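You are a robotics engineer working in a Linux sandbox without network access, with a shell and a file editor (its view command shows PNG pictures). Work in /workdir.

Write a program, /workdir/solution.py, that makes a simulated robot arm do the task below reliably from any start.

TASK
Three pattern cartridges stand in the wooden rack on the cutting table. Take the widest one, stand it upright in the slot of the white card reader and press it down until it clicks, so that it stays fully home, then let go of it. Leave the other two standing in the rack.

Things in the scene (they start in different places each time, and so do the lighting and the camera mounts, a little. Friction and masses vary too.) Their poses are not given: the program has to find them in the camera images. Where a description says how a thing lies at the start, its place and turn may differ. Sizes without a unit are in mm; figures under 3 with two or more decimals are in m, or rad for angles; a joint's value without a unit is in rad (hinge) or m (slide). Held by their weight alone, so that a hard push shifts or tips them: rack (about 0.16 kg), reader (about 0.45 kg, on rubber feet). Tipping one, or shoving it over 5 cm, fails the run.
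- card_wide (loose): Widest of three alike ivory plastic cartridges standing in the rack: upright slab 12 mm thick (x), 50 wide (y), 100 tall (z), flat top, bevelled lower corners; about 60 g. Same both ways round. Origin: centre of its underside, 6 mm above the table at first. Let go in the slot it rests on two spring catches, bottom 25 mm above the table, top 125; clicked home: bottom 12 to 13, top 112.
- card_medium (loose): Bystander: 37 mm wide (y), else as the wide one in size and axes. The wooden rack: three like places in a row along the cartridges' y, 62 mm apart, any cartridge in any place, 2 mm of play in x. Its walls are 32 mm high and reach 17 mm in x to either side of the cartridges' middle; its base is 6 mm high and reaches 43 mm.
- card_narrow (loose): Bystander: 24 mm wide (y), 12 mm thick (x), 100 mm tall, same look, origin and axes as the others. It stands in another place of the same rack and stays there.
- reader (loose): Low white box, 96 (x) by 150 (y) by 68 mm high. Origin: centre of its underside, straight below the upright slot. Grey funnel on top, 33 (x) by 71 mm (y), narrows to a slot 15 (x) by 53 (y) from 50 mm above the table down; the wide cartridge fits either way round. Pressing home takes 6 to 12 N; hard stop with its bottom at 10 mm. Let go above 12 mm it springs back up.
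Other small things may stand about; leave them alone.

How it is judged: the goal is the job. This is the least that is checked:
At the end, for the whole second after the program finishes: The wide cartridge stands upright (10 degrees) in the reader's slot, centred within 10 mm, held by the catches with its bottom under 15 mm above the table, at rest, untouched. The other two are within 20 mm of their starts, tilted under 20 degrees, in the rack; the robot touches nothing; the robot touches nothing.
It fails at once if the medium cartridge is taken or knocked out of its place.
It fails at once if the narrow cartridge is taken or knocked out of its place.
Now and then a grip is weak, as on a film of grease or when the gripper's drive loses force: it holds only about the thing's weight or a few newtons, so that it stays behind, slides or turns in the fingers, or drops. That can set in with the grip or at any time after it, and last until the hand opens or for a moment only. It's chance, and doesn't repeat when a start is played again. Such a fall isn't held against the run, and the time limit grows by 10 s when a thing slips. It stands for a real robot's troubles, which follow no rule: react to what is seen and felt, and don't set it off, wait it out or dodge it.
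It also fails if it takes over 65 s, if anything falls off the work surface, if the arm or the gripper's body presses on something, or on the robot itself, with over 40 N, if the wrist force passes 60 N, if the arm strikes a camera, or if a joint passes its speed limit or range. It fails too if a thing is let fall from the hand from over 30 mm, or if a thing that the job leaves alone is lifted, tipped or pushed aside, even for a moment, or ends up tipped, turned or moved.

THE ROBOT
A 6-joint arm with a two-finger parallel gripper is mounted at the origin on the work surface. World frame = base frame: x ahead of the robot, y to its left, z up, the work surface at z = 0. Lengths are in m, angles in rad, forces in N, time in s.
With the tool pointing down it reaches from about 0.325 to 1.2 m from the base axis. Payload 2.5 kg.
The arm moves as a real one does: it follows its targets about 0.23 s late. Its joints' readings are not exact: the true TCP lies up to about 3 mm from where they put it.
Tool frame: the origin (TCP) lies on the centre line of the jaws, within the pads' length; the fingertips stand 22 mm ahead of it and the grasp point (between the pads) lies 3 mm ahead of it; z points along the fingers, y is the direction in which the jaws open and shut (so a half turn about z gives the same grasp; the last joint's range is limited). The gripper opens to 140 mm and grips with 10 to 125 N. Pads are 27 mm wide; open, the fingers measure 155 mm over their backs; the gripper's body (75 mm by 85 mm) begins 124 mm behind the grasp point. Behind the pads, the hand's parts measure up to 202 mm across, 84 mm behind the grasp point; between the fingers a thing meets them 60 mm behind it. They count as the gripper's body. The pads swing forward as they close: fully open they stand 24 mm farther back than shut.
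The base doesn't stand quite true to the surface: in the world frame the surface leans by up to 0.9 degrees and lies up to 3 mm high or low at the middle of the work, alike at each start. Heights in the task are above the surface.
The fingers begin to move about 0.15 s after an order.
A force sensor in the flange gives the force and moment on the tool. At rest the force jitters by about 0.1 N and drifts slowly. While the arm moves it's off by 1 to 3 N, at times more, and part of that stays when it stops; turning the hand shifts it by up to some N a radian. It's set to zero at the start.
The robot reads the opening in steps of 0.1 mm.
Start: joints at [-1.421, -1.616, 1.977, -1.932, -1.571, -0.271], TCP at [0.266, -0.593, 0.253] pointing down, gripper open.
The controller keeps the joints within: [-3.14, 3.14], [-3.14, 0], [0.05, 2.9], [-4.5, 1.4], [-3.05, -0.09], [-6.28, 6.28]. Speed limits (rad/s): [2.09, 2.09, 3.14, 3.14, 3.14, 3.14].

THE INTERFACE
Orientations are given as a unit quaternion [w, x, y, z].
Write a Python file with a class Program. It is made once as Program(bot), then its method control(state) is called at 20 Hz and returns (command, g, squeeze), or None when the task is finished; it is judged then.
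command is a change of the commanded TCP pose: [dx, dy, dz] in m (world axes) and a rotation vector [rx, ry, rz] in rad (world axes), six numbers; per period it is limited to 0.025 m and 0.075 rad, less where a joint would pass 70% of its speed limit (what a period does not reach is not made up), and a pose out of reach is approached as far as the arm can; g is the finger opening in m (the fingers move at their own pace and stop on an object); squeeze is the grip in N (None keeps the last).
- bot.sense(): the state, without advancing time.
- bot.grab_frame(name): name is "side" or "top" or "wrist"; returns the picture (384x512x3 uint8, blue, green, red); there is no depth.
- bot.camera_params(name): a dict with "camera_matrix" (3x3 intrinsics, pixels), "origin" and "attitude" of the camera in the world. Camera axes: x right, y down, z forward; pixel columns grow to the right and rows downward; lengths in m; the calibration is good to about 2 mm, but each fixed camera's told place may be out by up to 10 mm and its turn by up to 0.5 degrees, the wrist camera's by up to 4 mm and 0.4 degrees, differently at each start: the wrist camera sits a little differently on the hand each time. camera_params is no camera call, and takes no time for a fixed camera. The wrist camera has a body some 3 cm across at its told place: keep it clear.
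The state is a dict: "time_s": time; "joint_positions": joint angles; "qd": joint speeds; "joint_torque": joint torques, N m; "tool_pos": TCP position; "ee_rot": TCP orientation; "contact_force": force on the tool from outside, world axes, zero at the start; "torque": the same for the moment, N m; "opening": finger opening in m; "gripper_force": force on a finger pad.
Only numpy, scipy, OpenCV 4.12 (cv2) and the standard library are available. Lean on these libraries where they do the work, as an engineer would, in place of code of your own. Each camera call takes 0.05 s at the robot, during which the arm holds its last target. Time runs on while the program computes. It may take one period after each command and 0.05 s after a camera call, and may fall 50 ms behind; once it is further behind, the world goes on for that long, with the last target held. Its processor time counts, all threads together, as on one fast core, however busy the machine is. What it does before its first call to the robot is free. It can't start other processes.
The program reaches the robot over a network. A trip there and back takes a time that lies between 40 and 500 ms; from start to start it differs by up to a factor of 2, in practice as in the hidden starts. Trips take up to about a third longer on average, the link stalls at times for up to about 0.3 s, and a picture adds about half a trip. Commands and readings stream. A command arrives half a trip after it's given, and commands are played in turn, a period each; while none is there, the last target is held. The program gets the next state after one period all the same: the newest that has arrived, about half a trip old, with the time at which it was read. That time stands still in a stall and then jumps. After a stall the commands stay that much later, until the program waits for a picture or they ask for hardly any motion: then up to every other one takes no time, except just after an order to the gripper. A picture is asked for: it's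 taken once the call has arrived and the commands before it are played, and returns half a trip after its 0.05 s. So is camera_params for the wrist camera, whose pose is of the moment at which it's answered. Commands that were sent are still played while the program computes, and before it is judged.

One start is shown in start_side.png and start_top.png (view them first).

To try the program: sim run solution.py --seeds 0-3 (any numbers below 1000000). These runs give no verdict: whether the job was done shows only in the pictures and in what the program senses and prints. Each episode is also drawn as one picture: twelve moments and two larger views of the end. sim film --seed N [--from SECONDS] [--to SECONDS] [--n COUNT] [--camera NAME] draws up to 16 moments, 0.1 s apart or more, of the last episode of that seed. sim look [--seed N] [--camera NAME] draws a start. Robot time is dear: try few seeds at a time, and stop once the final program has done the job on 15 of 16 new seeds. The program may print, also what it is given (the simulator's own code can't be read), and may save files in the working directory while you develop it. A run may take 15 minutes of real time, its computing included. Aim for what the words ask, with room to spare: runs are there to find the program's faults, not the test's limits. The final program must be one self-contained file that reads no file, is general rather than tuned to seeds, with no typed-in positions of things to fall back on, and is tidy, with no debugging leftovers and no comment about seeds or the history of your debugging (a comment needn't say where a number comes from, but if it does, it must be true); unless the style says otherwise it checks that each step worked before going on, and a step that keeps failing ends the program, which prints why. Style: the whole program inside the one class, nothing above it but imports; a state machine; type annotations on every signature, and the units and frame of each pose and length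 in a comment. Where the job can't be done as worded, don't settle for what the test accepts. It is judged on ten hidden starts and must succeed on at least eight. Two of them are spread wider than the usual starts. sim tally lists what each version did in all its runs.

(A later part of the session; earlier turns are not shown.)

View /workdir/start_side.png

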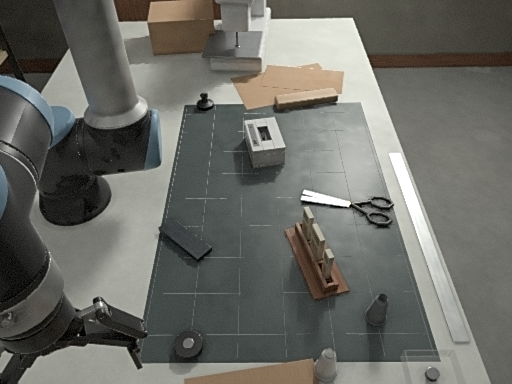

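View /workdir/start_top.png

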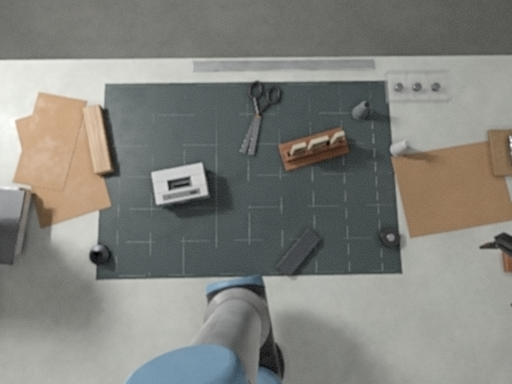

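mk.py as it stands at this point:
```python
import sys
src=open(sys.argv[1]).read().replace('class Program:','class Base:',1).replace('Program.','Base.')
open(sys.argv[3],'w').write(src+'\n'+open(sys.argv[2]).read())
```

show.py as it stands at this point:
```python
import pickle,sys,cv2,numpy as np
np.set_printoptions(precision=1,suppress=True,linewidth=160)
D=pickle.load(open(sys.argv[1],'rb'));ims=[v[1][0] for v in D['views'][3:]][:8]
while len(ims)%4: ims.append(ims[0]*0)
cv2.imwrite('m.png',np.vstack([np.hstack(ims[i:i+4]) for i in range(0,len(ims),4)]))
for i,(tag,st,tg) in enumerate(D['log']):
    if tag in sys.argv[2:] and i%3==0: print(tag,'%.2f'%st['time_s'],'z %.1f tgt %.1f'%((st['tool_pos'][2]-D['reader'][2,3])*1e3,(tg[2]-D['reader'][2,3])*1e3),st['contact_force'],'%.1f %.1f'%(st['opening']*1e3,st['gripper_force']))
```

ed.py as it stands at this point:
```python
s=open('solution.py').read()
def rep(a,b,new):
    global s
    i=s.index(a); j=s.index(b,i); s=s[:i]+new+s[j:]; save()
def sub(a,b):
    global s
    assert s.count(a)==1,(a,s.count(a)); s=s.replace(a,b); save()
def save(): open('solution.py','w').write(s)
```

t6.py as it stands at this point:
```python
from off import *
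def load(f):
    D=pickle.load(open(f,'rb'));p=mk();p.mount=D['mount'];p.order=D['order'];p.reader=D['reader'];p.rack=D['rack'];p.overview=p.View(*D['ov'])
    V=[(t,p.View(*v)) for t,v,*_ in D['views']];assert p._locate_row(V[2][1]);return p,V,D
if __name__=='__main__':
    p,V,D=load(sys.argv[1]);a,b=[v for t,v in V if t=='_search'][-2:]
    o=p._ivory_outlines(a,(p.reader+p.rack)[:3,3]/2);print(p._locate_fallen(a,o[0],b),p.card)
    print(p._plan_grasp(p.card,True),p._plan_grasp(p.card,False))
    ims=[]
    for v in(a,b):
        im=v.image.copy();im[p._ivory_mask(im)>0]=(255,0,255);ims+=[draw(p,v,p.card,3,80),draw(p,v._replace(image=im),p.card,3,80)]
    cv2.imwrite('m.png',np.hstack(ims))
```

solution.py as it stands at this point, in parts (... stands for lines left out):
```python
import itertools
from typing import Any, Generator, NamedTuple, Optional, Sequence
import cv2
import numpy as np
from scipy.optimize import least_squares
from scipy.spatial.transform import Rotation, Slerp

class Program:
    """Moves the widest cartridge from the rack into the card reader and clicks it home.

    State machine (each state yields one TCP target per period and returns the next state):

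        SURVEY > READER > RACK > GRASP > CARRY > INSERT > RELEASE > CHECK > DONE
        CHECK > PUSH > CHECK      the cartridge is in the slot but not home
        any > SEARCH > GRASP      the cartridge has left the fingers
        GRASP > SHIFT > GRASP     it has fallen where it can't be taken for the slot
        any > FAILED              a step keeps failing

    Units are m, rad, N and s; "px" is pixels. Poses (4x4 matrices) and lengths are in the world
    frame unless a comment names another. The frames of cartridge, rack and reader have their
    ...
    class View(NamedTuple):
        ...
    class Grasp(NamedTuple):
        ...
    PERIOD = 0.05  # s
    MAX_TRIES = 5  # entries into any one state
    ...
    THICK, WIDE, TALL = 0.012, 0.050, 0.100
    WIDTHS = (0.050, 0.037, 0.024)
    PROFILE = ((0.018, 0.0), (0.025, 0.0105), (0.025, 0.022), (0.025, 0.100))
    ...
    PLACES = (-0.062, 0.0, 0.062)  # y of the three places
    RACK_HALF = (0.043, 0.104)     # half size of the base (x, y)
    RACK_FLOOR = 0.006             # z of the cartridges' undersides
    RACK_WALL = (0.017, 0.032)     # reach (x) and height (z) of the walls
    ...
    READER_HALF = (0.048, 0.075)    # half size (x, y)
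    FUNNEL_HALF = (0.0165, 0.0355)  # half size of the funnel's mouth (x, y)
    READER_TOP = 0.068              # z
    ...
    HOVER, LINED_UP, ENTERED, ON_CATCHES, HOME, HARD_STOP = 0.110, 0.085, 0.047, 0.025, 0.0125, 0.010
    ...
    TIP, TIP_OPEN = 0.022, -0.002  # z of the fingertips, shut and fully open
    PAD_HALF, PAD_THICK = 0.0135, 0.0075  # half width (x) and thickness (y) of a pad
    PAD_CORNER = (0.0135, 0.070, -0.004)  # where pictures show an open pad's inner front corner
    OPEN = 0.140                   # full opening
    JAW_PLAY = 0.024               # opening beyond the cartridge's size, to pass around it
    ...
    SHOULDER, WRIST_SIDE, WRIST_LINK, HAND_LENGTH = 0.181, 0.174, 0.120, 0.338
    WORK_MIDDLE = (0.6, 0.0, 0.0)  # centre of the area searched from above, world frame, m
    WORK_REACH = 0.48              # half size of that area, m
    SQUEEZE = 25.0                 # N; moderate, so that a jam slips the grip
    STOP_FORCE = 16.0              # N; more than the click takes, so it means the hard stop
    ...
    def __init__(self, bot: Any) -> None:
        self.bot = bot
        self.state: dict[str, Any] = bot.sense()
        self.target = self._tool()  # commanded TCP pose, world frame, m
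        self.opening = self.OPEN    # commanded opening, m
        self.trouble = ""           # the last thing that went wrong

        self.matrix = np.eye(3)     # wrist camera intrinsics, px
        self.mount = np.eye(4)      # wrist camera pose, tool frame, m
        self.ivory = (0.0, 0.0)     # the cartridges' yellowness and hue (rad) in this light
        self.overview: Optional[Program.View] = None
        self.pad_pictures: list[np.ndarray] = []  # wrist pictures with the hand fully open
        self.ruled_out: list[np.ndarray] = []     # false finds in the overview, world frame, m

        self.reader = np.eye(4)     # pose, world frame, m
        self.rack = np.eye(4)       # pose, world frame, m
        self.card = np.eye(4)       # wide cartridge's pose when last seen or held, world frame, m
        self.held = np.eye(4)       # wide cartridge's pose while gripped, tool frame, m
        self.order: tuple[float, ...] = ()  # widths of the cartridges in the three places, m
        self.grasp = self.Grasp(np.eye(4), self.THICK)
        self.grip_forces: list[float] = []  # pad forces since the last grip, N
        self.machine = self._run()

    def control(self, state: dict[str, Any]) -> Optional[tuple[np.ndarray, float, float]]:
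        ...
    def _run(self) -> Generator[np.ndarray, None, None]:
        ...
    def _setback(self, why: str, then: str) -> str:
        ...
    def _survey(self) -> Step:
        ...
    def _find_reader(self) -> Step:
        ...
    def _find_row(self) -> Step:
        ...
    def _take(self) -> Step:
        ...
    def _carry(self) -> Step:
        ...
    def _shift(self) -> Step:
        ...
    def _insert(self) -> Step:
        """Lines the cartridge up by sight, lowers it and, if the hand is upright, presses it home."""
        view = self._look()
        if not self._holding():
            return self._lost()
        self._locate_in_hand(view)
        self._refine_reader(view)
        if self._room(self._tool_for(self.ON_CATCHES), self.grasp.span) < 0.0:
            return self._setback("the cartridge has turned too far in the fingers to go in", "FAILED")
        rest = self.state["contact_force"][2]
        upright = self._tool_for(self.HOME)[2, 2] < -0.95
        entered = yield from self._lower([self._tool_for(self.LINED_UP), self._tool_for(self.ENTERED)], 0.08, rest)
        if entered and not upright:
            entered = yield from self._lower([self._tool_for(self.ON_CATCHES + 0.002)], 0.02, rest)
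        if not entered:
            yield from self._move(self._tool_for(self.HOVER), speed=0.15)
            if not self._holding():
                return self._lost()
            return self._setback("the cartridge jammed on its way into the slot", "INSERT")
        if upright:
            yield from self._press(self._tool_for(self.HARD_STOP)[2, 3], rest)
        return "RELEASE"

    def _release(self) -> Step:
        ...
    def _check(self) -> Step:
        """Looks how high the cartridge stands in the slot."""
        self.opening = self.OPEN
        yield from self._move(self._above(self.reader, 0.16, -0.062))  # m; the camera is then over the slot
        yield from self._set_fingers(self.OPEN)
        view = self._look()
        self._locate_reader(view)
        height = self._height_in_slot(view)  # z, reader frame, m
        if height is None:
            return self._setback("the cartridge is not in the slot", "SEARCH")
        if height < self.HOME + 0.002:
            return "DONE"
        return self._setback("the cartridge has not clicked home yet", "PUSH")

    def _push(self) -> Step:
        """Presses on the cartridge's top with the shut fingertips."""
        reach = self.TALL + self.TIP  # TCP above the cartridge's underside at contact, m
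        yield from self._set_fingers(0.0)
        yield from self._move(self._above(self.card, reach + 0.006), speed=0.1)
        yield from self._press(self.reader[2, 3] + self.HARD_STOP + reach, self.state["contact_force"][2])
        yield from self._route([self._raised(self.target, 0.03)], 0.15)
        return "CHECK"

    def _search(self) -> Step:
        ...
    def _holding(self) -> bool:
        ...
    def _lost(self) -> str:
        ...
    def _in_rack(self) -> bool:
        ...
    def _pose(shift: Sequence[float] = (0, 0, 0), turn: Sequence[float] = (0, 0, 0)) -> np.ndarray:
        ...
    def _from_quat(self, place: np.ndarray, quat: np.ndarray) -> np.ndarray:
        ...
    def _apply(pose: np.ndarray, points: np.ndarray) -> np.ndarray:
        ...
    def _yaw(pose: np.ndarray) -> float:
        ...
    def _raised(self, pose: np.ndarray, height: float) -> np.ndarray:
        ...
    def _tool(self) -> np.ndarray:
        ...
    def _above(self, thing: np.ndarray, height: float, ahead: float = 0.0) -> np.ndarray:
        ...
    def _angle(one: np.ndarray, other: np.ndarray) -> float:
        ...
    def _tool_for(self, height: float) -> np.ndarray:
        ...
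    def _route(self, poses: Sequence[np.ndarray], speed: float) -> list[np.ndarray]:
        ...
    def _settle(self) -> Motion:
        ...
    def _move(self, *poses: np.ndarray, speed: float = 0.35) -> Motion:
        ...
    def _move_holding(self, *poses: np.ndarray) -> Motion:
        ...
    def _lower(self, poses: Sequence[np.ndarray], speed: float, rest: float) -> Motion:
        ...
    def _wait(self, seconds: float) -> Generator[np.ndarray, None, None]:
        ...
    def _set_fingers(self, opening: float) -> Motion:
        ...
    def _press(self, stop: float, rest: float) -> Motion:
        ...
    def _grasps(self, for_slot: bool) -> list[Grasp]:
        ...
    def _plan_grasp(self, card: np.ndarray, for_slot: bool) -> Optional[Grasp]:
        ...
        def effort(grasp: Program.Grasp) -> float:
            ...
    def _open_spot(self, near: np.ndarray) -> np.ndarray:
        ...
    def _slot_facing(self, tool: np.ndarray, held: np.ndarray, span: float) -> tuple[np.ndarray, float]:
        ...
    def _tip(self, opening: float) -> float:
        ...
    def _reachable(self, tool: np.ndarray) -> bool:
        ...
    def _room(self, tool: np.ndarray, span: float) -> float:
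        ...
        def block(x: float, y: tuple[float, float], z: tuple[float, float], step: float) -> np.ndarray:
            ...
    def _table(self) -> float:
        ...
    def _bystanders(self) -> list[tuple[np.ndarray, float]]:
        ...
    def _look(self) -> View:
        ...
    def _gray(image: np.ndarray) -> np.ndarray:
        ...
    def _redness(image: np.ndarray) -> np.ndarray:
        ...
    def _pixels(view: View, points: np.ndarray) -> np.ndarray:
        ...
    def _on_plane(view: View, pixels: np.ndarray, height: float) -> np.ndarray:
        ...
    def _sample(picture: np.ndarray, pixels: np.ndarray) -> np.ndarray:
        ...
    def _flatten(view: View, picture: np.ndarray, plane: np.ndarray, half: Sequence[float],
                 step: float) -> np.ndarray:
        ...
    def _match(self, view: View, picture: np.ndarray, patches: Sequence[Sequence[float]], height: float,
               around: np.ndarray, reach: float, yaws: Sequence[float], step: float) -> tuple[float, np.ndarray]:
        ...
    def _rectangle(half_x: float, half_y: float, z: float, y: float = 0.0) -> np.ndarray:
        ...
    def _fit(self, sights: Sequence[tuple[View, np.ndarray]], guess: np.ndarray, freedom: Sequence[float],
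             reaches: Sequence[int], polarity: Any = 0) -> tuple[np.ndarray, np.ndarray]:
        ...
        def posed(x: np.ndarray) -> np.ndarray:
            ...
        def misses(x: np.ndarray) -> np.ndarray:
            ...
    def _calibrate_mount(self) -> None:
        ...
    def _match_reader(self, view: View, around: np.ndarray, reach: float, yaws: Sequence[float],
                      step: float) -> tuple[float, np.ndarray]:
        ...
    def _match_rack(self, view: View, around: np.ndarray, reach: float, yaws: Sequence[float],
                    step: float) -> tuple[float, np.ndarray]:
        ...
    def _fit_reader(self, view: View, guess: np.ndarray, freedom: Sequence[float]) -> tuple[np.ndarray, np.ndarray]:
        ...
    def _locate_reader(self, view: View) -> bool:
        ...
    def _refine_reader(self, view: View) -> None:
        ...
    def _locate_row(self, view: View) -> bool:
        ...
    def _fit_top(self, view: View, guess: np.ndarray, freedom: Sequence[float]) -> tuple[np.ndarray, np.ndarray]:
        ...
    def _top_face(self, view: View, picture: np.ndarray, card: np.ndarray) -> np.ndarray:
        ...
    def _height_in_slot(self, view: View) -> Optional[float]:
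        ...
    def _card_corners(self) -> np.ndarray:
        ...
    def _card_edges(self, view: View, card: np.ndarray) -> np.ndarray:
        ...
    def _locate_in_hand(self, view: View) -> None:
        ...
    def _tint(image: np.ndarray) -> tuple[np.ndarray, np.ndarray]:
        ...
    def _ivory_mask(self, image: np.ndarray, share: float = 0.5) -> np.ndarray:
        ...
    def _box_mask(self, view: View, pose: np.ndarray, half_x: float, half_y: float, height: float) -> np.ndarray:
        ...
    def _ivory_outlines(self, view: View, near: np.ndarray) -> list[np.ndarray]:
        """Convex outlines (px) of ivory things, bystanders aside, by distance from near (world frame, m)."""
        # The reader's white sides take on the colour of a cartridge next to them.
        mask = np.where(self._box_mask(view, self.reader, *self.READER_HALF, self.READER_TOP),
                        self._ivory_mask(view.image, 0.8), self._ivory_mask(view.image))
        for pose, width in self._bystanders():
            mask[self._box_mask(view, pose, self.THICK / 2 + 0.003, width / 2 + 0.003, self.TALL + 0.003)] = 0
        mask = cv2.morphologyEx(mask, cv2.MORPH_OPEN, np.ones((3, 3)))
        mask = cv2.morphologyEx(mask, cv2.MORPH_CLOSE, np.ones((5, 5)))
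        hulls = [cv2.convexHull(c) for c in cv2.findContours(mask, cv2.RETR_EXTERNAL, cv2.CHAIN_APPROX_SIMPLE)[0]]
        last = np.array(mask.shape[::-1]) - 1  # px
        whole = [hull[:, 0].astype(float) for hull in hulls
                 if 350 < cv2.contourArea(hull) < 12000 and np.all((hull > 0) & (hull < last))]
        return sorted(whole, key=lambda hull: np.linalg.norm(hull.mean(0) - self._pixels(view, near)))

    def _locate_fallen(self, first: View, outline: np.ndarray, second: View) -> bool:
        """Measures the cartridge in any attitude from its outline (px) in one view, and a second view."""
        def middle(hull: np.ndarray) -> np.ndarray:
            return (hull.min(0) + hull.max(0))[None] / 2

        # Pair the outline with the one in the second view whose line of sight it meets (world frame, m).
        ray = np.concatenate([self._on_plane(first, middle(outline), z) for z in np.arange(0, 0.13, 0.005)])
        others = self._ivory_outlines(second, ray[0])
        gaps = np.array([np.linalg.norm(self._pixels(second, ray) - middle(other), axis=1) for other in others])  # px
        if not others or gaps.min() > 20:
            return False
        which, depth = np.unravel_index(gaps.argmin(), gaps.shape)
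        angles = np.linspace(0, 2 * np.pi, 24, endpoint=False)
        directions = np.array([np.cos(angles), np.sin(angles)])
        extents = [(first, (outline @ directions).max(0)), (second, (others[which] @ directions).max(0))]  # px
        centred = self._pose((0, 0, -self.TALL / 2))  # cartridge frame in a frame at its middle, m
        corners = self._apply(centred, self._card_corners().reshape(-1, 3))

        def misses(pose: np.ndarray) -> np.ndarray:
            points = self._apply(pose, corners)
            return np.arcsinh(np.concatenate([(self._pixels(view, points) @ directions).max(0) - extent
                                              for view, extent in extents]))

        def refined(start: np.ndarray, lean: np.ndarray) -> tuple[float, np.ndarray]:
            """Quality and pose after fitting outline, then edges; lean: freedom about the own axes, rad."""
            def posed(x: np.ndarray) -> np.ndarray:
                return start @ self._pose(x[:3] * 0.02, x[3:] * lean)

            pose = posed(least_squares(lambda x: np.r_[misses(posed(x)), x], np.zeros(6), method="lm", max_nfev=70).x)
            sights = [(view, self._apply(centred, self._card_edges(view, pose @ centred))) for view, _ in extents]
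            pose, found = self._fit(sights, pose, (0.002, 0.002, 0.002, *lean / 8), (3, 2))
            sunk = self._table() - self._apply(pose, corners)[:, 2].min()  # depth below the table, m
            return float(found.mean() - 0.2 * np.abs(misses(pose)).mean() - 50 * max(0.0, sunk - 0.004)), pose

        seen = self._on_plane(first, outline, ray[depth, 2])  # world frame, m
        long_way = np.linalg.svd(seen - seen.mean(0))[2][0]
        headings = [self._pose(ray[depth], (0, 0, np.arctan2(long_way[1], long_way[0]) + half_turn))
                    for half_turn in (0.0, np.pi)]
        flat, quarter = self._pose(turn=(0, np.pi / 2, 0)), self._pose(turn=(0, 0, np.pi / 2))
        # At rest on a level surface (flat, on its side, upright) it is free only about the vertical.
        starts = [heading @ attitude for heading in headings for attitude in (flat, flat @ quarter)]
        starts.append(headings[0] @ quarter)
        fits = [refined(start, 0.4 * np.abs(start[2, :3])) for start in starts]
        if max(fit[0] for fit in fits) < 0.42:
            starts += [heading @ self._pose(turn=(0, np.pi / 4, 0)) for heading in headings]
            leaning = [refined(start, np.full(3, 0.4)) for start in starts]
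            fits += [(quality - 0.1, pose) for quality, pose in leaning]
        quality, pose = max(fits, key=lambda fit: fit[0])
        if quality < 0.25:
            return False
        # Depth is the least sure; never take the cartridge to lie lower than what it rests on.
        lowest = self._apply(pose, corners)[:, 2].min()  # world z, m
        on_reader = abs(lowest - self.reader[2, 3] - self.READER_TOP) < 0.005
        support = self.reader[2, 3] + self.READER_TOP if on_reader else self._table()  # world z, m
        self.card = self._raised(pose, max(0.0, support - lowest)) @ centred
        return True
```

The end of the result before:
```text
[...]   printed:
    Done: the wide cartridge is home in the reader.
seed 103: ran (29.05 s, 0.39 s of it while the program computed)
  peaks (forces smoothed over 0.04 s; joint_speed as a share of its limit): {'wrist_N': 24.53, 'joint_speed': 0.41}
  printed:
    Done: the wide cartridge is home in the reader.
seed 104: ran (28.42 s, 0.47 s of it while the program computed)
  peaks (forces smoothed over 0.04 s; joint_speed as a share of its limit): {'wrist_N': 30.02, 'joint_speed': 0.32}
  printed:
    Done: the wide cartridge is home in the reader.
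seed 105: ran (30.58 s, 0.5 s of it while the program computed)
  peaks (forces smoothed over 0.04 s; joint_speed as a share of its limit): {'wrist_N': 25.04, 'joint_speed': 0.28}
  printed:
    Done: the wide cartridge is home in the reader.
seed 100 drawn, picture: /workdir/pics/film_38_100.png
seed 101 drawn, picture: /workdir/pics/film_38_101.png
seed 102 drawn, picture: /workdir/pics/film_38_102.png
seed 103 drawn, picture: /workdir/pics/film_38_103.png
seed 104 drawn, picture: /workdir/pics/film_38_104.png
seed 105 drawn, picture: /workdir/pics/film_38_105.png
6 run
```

```bash
cd /workdir; sim film --seed 102 --from 14 --to 25.6 --n 12 --camera wrist; sim film --seed 102 --from 25 --to 25.6 --n 1 --camera side; ls -t pics | head -3
```

View /workdir/pics/film_38_102.png

View /workdir/pics/part_5_102.png

```text
picture: /workdir/pics/part_5_102.png
picture: /workdir/pics/part_6_102.png
part_6_102.png
part_5_102.png
film_38_105.png
```

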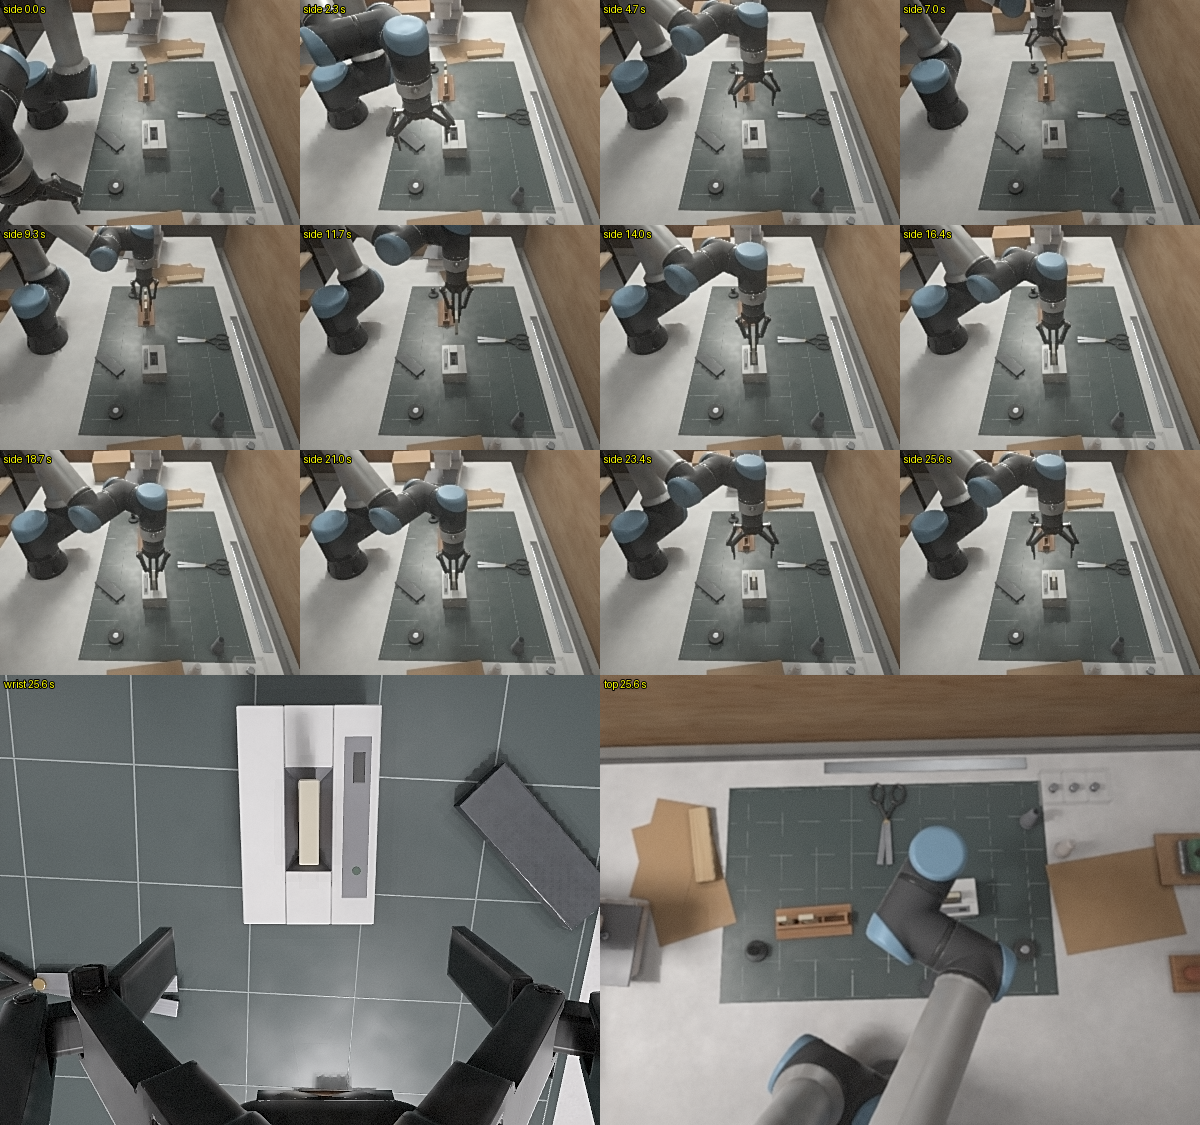

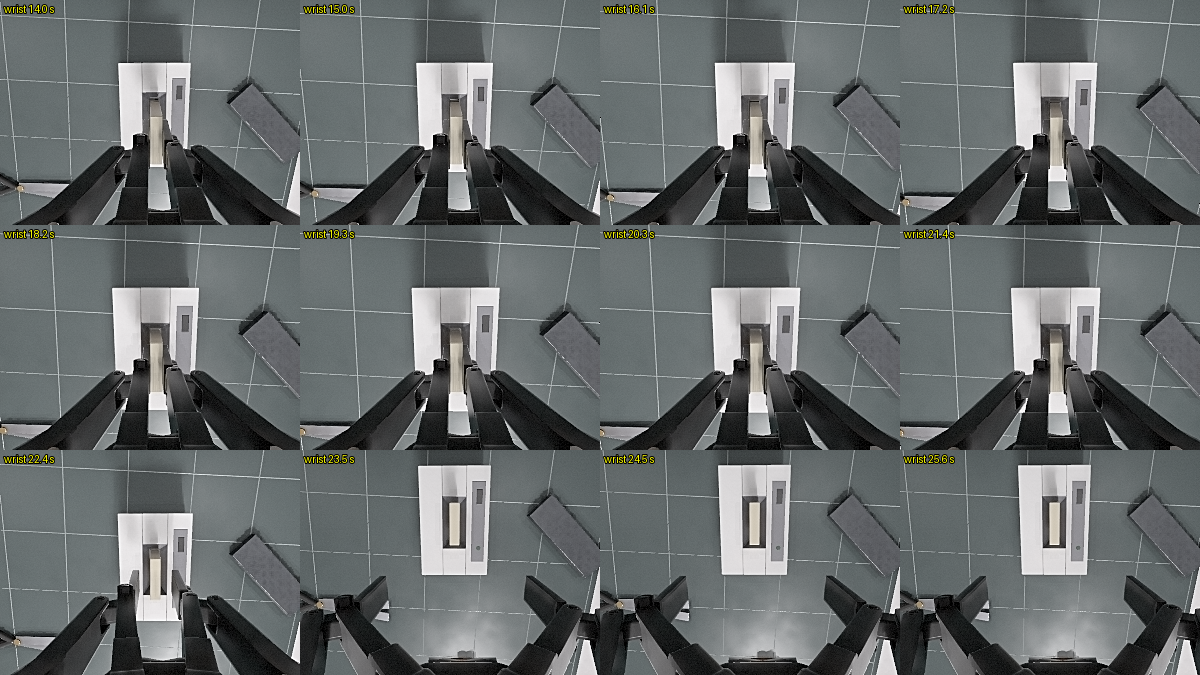

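```bash
cd /workdir; python3 mk.py solution.py dev.py run1.py; sim run run1.py --seeds 102; python3 show.py $(ls -t d/r_* | head -1) _insert | tail -32
```

```text
seed 102: ran (25.62 s, 0.44 s of it while the program computed)
  peaks (forces smoothed over 0.04 s; joint_speed as a share of its limit): {'wrist_N': 23.06, 'joint_speed': 0.34}
  printed:
     refine [-0.1 -0.1 -0.1]
     press True stop err -0.6 peak [ 4.4  4.  22.9]
     height 12.3
    Done: the wide cartridge is home in the reader.
    survey@0.0 find_reader@0.8 find_row@3.7 take@6.3 carry@9.7 insert@12.3 release@21.1 check@22.2
    d/r_1568.pkl
seed 102 drawn, picture: /workdir/pics/film_39_102.png
1 run
_insert 16.27 z 116.4 tgt 111.4 [-0.2  0.3  0.1] 11.2 26.2
_insert 16.42 z 114.8 tgt 109.7 [0.6 0.1 0.1] 11.2 26.2
_insert 16.57 z 113.1 tgt 108.1 [0.1 0.7 0.1] 11.2 26.2
_insert 16.71 z 111.6 tgt 106.4 [0.  0.7 0.3] 11.2 26.2
_insert 16.88 z 110.0 tgt 105.8 [0.2 0.6 3.6] 11.2 26.5
_insert 17.01 z 108.6 tgt 105.7 [0.2 0.3 5.1] 11.2 26.7
_insert 17.18 z 107.1 tgt 105.5 [0.  0.5 5.9] 11.2 26.9
_insert 17.32 z 106.4 tgt 104.8 [0.4 0.5 3.2] 11.2 26.5
_insert 17.47 z 105.9 tgt 104.5 [0.3 0.7 0.5] 11.2 26.3
_insert 17.62 z 105.4 tgt 103.9 [0.6 0.6 1. ] 11.2 26.3
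_insert 17.77 z 105.1 tgt 103.6 [-0.3  1.2  4.1] 11.2 26.6
_insert 17.93 z 104.6 tgt 103.1 [-0.4  0.9  4.3] 11.2 26.6
_insert 18.07 z 104.2 tgt 102.5 [-0.5  0.7  4.5] 11.2 26.6
_insert 18.21 z 103.8 tgt 102.2 [-0.7  0.9  4.4] 11.2 26.7
_insert 18.38 z 103.3 tgt 101.9 [-0.7  0.7  4.8] 11.2 26.7
_insert 18.52 z 102.9 tgt 101.3 [-0.5  1.1  4.9] 11.2 26.7
_insert 18.67 z 102.5 tgt 101.0 [-0.8  1.3  5.1] 11.2 26.7
_insert 18.82 z 102.1 tgt 100.7 [-0.4  1.1  5.1] 11.2 26.7
_insert 18.97 z 101.7 tgt 100.1 [-0.7  1.2  4.9] 11.2 26.7
_insert 19.12 z 101.3 tgt 99.8 [-0.4  1.2  5.3] 11.2 26.7
_insert 19.27 z 100.9 tgt 99.2 [-0.7  1.1  5.5] 11.2 26.7
_insert 19.43 z 100.5 tgt 98.9 [-0.5  1.1  5.5] 11.2 26.7
_insert 19.57 z 100.0 tgt 98.6 [-0.6  1.1  5.8] 11.2 26.7
_insert 19.72 z 99.6 tgt 98.0 [-0.   0.6  4.6] 11.2 26.6
_insert 19.87 z 99.2 tgt 97.7 [-0.1  0.5  4.7] 11.2 26.6
_insert 20.02 z 98.8 tgt 97.2 [-0.3  0.5  4.5] 11.2 26.7
_insert 20.18 z 98.4 tgt 96.8 [-0.3  0.5  4.6] 11.2 26.7
_insert 20.32 z 98.0 tgt 96.5 [-0.8  0.9  4.9] 11.2 26.7
_insert 20.48 z 97.5 tgt 96.0 [-0.8  0.8  4.8] 11.2 26.7
_insert 20.62 z 97.1 tgt 95.6 [-0.9  1.2  7.1] 11.2 26.9
_insert 20.77 z 97.0 tgt 95.5 [-2.5  2.6 14.2] 11.2 27.5
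_insert 20.93 z 96.9 tgt 98.0 [-3.7  3.8 20.4] 11.2 27.9
```

```bash
cd /workdir; python3 - <<'E'
from ed import *
sub("        self.machine = self._run()","        self.stop_felt = False      # whether the last press ended on the hard stop\n        self.machine = self._run()")
sub("            yield from self._press(self._tool_for(self.HARD_STOP)[2, 3], rest)","            self.stop_felt = yield from self._press(self._tool_for(self.HARD_STOP)[2, 3], rest)")
sub("""        yield from self._press(self.reader[2, 3] + self.HARD_STOP + reach, self.state["contact_force"][2])""","""        stop = self.reader[2, 3] + self.HARD_STOP + reach  # TCP height at the hard stop, world z, m
        self.stop_felt = yield from self._press(stop, self.state["contact_force"][2])""")
sub("""        if height < self.HOME + 0.002:
            return "DONE"
        return self._setback("the cartridge has not clicked home yet", "PUSH")""","""        if height > self.HOME + 0.002:
            return self._setback("the cartridge has not clicked home yet", "PUSH")
        if not self.stop_felt:
            return self._setback("the cartridge looks home, but the hard stop was not felt", "PUSH")
        return "DONE\"""")
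sub("the cartridge is in the slot but not home","the cartridge is in the slot but not surely home")
E
cat dev.py > nostop.py; cat >> nostop.py <<'E'
class Program(Dev):
    def _release(s):
        s.stop_felt=False; return (yield from super()._release())
E
cat dev.py > late.py; cat >> late.py <<'E'
class Program(Dev):
    n=0
    def control(s,st):
        r=super().control(st)
        if s.tag=='_insert':
            s.n+=1
            if 6<=s.n<9: r=(r[0],.02,r[2])
        return r
E
python3 mk.py solution.py nostop.py run1.py; sim run run1.py --seeds 25;python3 mk.py solution.py late.py run2.py; sim run run2.py --seeds 26
```

```text
seed 25: ran (32.11 s, 0.45 s of it while the program computed)
  peaks (forces smoothed over 0.04 s; joint_speed as a share of its limit): {'wrist_N': 23.86, 'joint_speed': 0.47}
  printed:
     refine [ 0.2 -0.3 -0. ]
     press True stop err -1.3 peak [ 5.6  4.4 23.2]
     height 12.8
    23.1 s: the cartridge looks home, but the hard stop was not felt; next: PUSH
     press True stop err 0.7 peak [ 4.3  4.7 20.8]
     height 12.5
    Done: the wide cartridge is home in the reader.
    survey@0.0 find_reader@0.8 find_row@3.7 take@6.0 carry@9.4 insert@11.8 release@20.5 check@21.6 push@23.1 check@28.7
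    d/r_1947.pkl
seed 25 drawn, picture: /workdir/pics/film_40_25.png
1 run
seed 26: ran (33.96 s, 2.36 s of it while the program computed)
  peaks (forces smoothed over 0.04 s; joint_speed as a share of its limit): {'wrist_N': 2.38, 'joint_speed': 0.35}
  printed:
     refine [ 0.1 -0.  -0.1]
     WEAK True 14.7 _insert 0.0
    15.8 s: the cartridge slipped from the fingers; next: CHECK
     height None
    17.6 s: the cartridge is not in the slot; next: SEARCH
     height None
     fallen False [ 625.7 -176.8  107.7] up in card frame [ 0. -0.  1.]
     height None
     height None
     fallen False [ 625.7 -176.8  107.7] up in card frame [ 0. -0.  1.]
     height None
    31.9 s: the wide cartridge is nowhere to be seen; next: FAILED
    Giving up (FAILED): the wide cartridge is nowhere to be seen.
    survey@0.0 find_reader@1.3 find_row@4.5 take@7.1 carry@10.8 insert@13.3 check@15.8 search@17.6
    d/r_1719.pkl
seed 26 drawn, picture: /workdir/pics/film_41_26.png
1 run
```

View /workdir/pics/film_41_26.png

```bash
cd /workdir; python3 show.py d/r_1719.pkl
```

View /workdir/m.png

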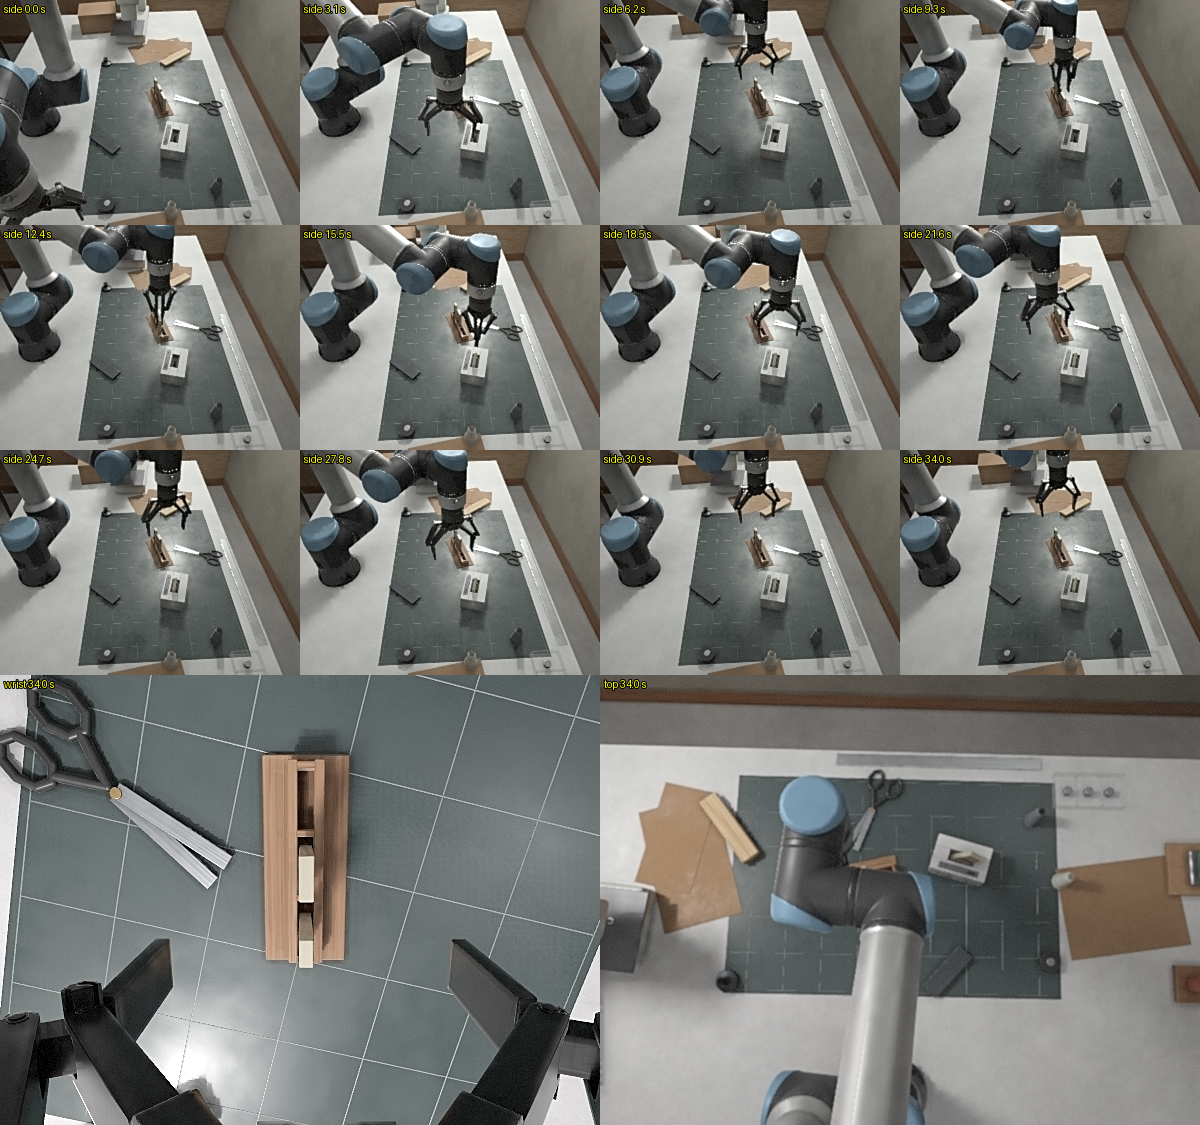

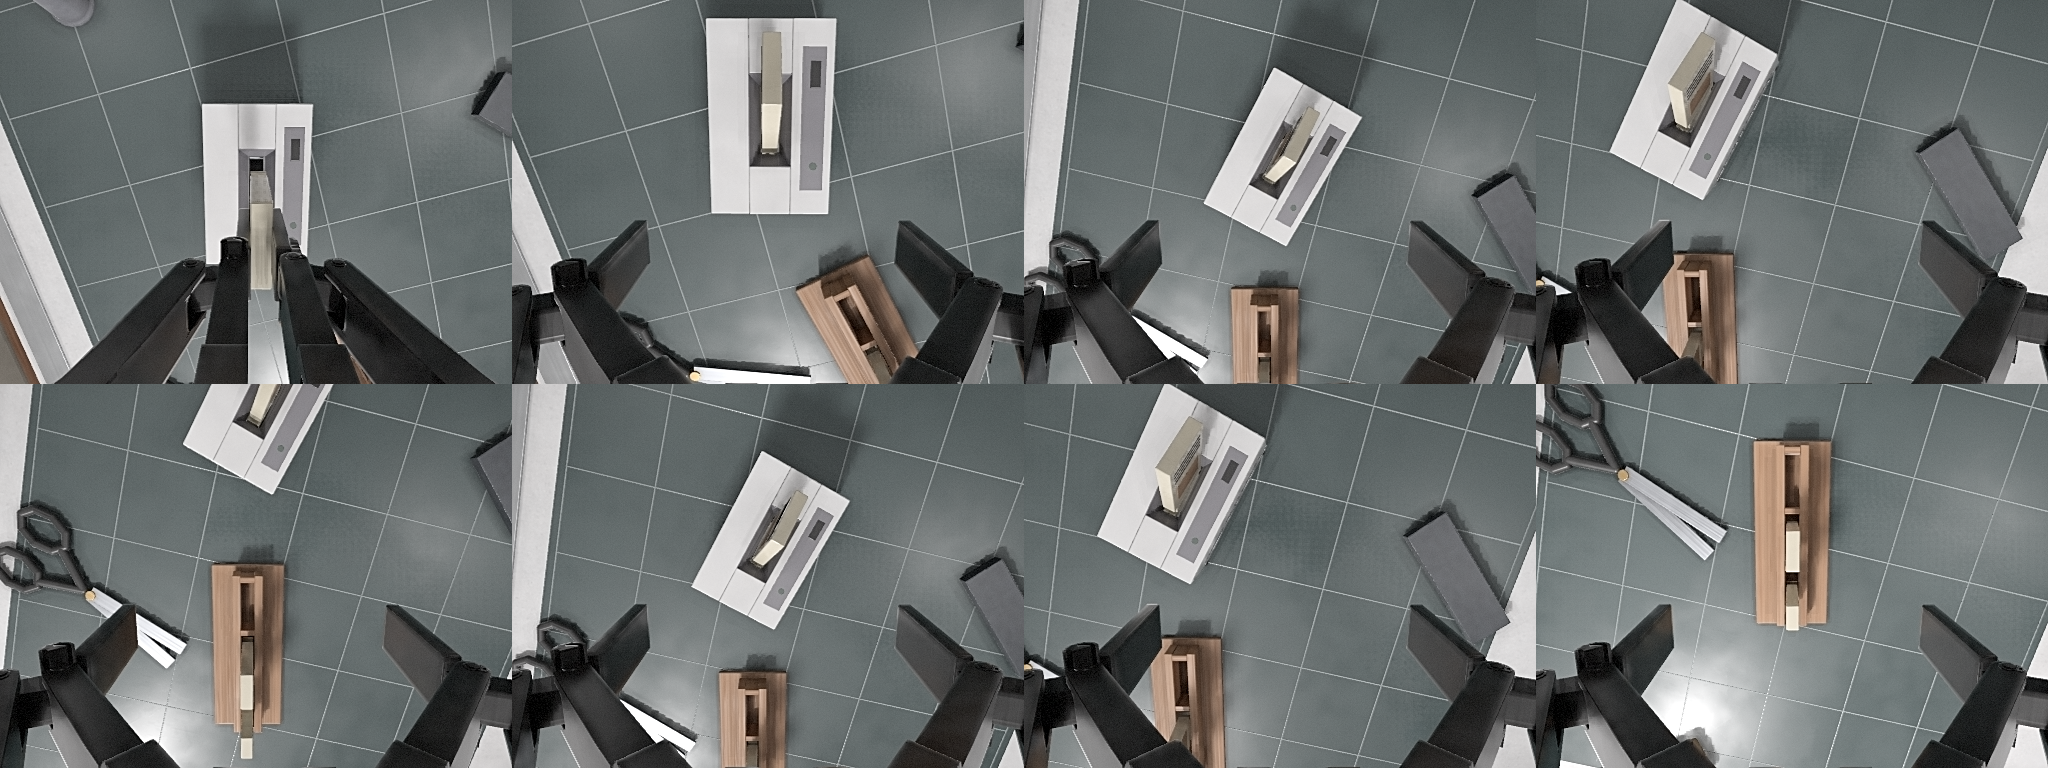

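```bash
cd /workdir; python3 - <<'E'
from ed import *
sub("""            starts += [heading @ self._pose(turn=(0, np.pi / 4, 0)) for heading in headings]
""","""            # Else it leans: face first against something, or edge first in the funnel.
            starts += [heading @ self._pose(turn=(0, 0.6, 0)) @ way for heading in headings
                       for way in (np.eye(4), quarter)]
""")
E
sed 's/        quality, pose = max(fits, key=lambda fit: fit\[0\])/&; print(np.array([f[0] for f in fits]));self.dbg=pose@centred/' solution.py > sol_dbg.py
cat > t10.py <<'E'
from t6 import *
p,V,D=load('d/r_1719.pkl');S=[v for t,v in V if t=='_search'];o=[]
for a,b in(S[:2],S[3:5]):
    h=p._ivory_outlines(a,p.reader[:3,3]);t=time.time();print(len(h),p._locate_fallen(a,h[0],b),time.time()-t,np.linalg.inv(p.reader)@p.dbg*[1,1,1,1e3]);g=p._plan_grasp(p.dbg,True);print(g)
    ims=[]
    for v in(a,b):
        im=v.image.copy();im[p._ivory_mask(im,.8)>0]=(255,0,255)
        for k in p._ivory_outlines(v,p.reader[:3,3]):cv2.polylines(im,[k.astype(np.int32)],True,(0,255,0))
        ims+=[draw(p,v,p.dbg,3,80),draw(p,v._replace(image=im),p.dbg,3,80)]
    o.append(np.hstack(ims))
cv2.imwrite('m.png',np.vstack(o))
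E
python3 t10.py
```

View /workdir/m.png

```text
[-0.92 -0.01 -0.97 -0.06 -0.08  0.21  0.23  0.04  0.03 -0.15  0.24  0.21 -0.93 -0.16]
1 False 1.842881679534912 [[  -1.      0.     -0.      0.31]
 [  -0.     -0.9    -0.44    8.98]
 [  -0.     -0.44    0.9    35.49]
 [   0.      0.      0.   1000.  ]]
Grasp(tool=array([[ 0.  ,  1.  ,  0.  , -0.  ],
       [ 1.  , -0.  , -0.  ,  0.  ],
       [ 0.  ,  0.  , -1.  ,  0.09],
       [ 0.  ,  0.  ,  0.  ,  1.  ]]), span=0.012)
[-0.54 -0.08 -0.88  0.03 -0.09  0.02  0.04  0.22  0.23 -0.15 -0.6  -0.15  0.22  0.29]
1 True 1.9766125679016113 [[   1.      0.01    0.01   -0.94]
 [  -0.01    0.89   -0.46    9.74]
 [  -0.02    0.45    0.89   35.18]
 [   0.      0.      0.   1000.  ]]
Grasp(tool=array([[ 0.  , -1.  ,  0.  , -0.  ],
       [-0.87, -0.  , -0.5 ,  0.01],
       [ 0.5 , -0.  , -0.87,  0.08],
       [ 0.  ,  0.  ,  0.  ,  1.  ]]), span=0.012)
```

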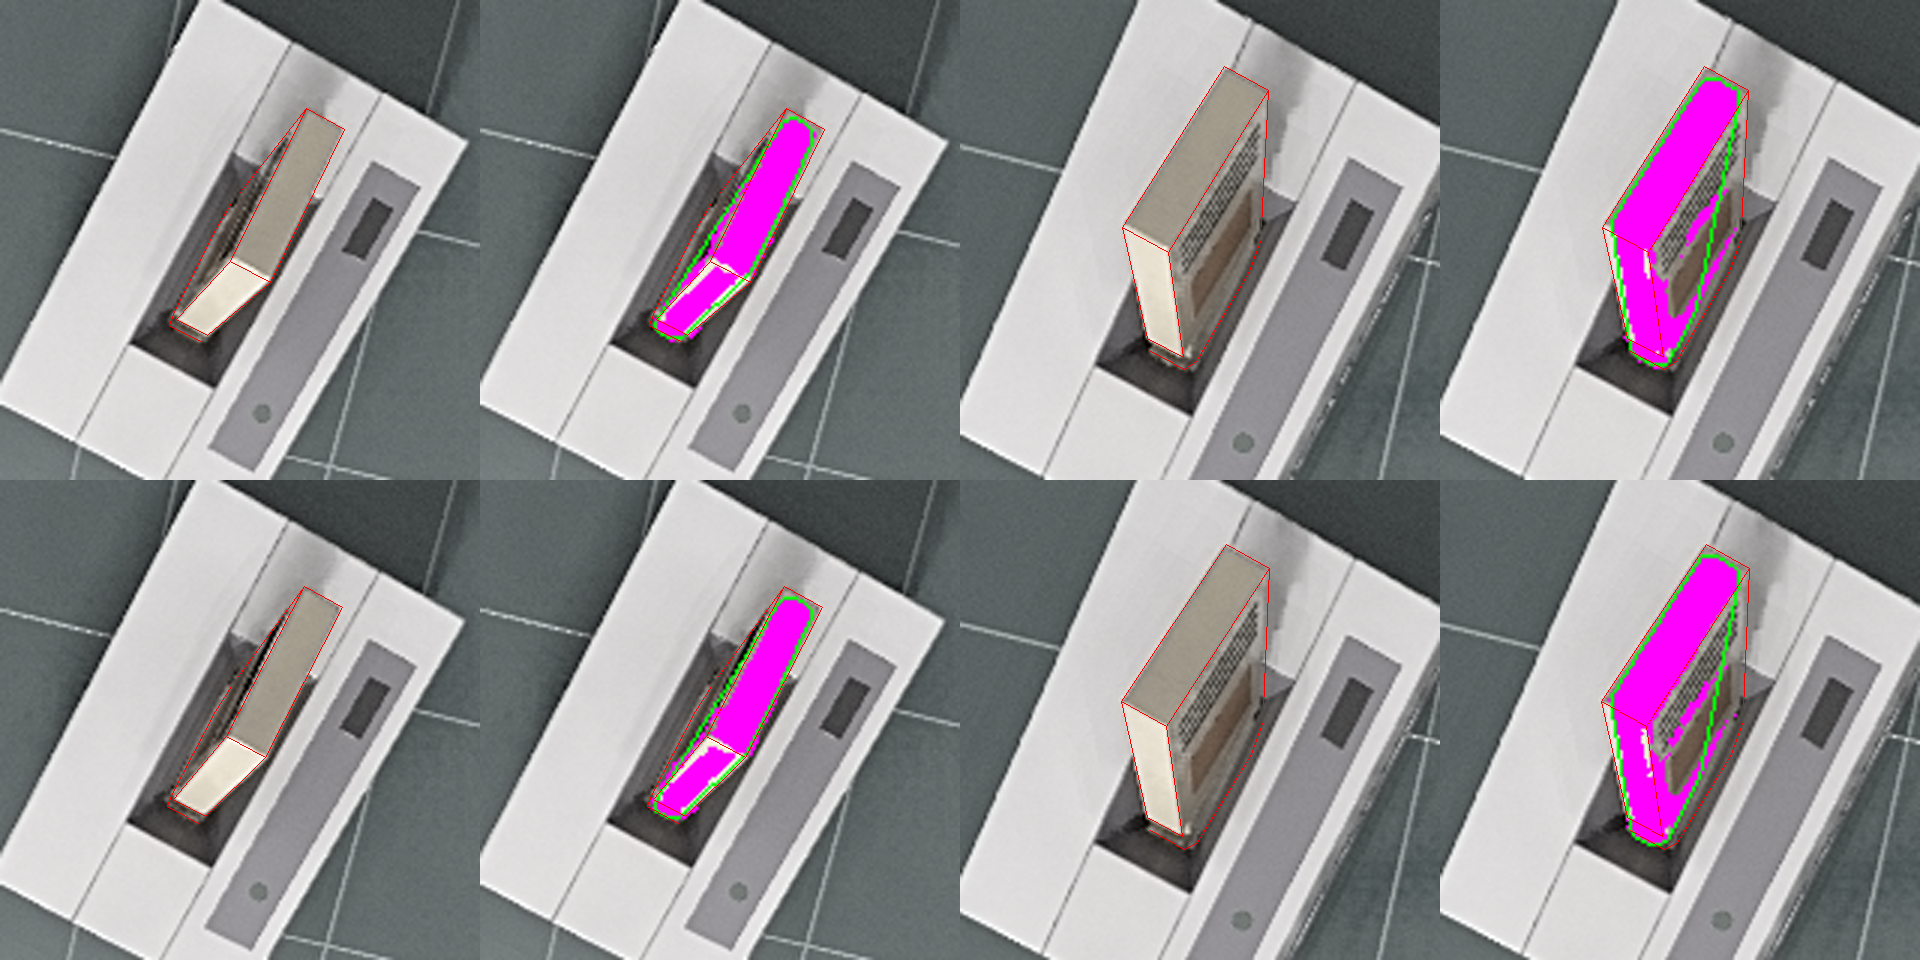

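```bash
cd /workdir; python3 - <<'E'
from ed import *
rep("        mask = np.where(self._box_mask(view, self.reader","        for pose, width in self._bystanders():\n            mask","""        sides = (self._box_mask(view, self.reader, *self.READER_HALF, self.READER_TOP)
                 & ~self._box_mask(view, self._raised(self.reader, self.READER_TOP), *self.READER_HALF, 0.0))
        mask = np.where(sides, self._ivory_mask(view.image, 0.8), self._ivory_mask(view.image))
""")
sub("if quality < 0.25:","if quality < 0.18:")
E
sed 's/        quality, pose = max(fits, key=lambda fit: fit\[0\])/&; print(np.array([f[0] for f in fits]));self.dbg=pose@centred/' solution.py > sol_dbg.py; python3 t10.py | grep -v Grasp | grep -v '^       '; python3 off.py | grep -A3 '^d/e2' | grep -v '^--'
python3 mk.py solution.py late.py run2.py; sim run run2.py --seeds 26,27,28
```

```text
[-0.8   0.01 -0.31 -0.01 -0.16  0.44  0.44  0.2   0.01 -0.06 -0.32  0.44 -0.74 -0.08]
1 True 1.457531452178955 [[   1.      0.      0.01   -0.27]
 [  -0.      0.89   -0.46   10.15]
 [  -0.01    0.46    0.89   35.31]
 [   0.      0.      0.   1000.  ]]
[-0.21 -0.01 -0.39  0.1  -0.12  0.18 -0.11 -0.01  0.44 -0.04 -0.3  -0.04 -0.01  0.44]
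1 True 1.3970165252685547 [[   1.      0.02    0.02   -1.41]
 [  -0.01    0.89   -0.46   10.09]
 [  -0.03    0.46    0.89   35.  ]
 [   0.      0.      0.   1000.  ]]
d/e2_516.pkl False None 1 True 0.6799094676971436
[[ -0.     0.98  -0.18 530.65]
 [ -0.    -0.18  -0.98 -94.07]
 [ -1.    -0.     0.     3.75]] -0.0035699695083466565 -0.0032325316853372065
d/e2_530.pkl False None 1 True 1.6134867668151855
[[ -0.92  -0.38   0.   496.23]
 [  0.38  -0.92   0.    31.22]
 [  0.     0.     1.    -1.33]] -0.0017452207096201528 -0.0009298672986076052
d/e2_532.pkl False None 1 True 0.4729959964752197
[[ -1.    -0.     0.01 589.91]
 [  0.01  -0.     1.   150.96]
 [ -0.     1.     0.    21.85]] -0.0028103397434741466 -0.004524456750462553
d/e2_589.pkl False None 2 True 0.7587110996246338
[[ -0.97  -0.    -0.26 609.88]
 [ -0.26  -0.     0.97 -41.28]
 [ -0.     1.     0.    23.09]] -0.002361608659783966 -0.0014594444118924618
seed 26: ran (53.79 s, 1.93 s of it while the program computed)
  peaks (forces smoothed over 0.04 s; joint_speed as a share of its limit): {'wrist_N': 24.0, 'joint_speed': 0.35}
  printed:
     refine [ 0.1 -0.  -0.1]
     WEAK True 14.9 _insert 0.0
    16.0 s: the cartridge slipped from the fingers; next: CHECK
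     height None
    17.9 s: the cartridge is not in the slot; next: SEARCH
     height None
     fallen True [ 628.2 -168.7   31.5] up in card frame [ 0.  -0.4  0.9]
     WEAK False 26.9 _carry 29.1
     refine [-0.1  0.1  0.1]
     press True stop err -1.8 peak [ 4.8  3.1 21.9]
     height 26.1
    42.3 s: the cartridge has not clicked home yet; next: PUSH
     press True stop err 0.2 peak [ 5.   3.5 21.5]
     height 12.3
    Done: the wide cartridge is home in the reader.
    survey@0.0 find_reader@1.4 find_row@4.6 take@7.2 carry@11.1 insert@13.5 check@16.0 search@17.9 take@22.1 carry@26.9 insert@28.9 release@39.3 check@40.6 push@42.3 check@50.1
    d/r_1719.pkl
seed 27: ran (43.11 s, 1.68 s of it while the program computed)
  peaks (forces smoothed over 0.04 s; joint_speed as a share of its limit): {'wrist_N': 22.07, 'joint_speed': 0.37}
  printed:
     refine [-0.3 -0.2 -0.1]
     WEAK True 16.3 _insert 0.0
    17.4 s: the cartridge slipped from the fingers; next: CHECK
     height None
    19.1 s: the cartridge is not in the slot; next: SEARCH
     height None
     fallen True [578.2 263.7  23.4] up in card frame [0.1 0.  1. ]
     WEAK False 27.6 _carry 25.8
     refine [4.3 0.2 0. ]
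     press True stop err -1.2 peak [ 3.9  2.1 21.2]
     height 11.6
    Done: the wide cartridge is home in the reader.
    survey@0.0 find_reader@1.1 find_row@5.4 take@8.4 carry@12.0 insert@15.0 check@17.4 search@19.1 take@23.1 carry@27.6 insert@29.1 release@38.3 check@39.5
    d/r_2606.pkl
seed 28: ran (28.92 s, 0.51 s of it while the program computed)
  peaks (forces smoothed over 0.04 s; joint_speed as a share of its limit): {'wrist_N': 20.99, 'joint_speed': 0.35}
  printed:
     refine [-0.  -0.  -0.1]
     WEAK True 14.3 _insert 0.0
    15.2 s: the cartridge slipped from the fingers; next: CHECK
     height 23.3
    16.8 s: the cartridge has not clicked home yet; next: PUSH
     press True stop err -0.2 peak [ 2.1  3.2 20.7]
     height 11.9
    Done: the wide cartridge is home in the reader.
    survey@0.0 find_reader@1.0 find_row@3.9 take@6.6 carry@9.9 insert@13.1 check@15.2 push@16.8 check@25.5
    d/r_1629.pkl
seed 26 drawn, picture: /workdir/pics/film_44_26.png
seed 27 drawn, picture: /workdir/pics/film_44_27.png
seed 28 drawn, picture: /workdir/pics/film_44_28.png
3 run
Traceback (most recent call last):
  File "/workdir/off.py", line 34, in <module>
    p.held=p._pose((0,0,.01),(0,a,0))@p._pose((0,0,-.01))@h0@p._pose((0,0,dz));t=time.time();p._locate_in_hand(p.View(*V[i][:3]))
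                                                                                             ~~~~~~~~~~~~~~~~~^^^^^^^^^^^^^^^^^^^
  File "/workdir/sol_dbg.py", line 860, in _locate_in_hand
    doubt = 0.6 if np.ptp(self.grip_forces) > 0.15 * self.SQUEEZE else 1.0
                   ~~~~~~^^^^^^^^^^^^^^^^^^
ValueError: zero-size array to reduction operation maximum which has no identity
```

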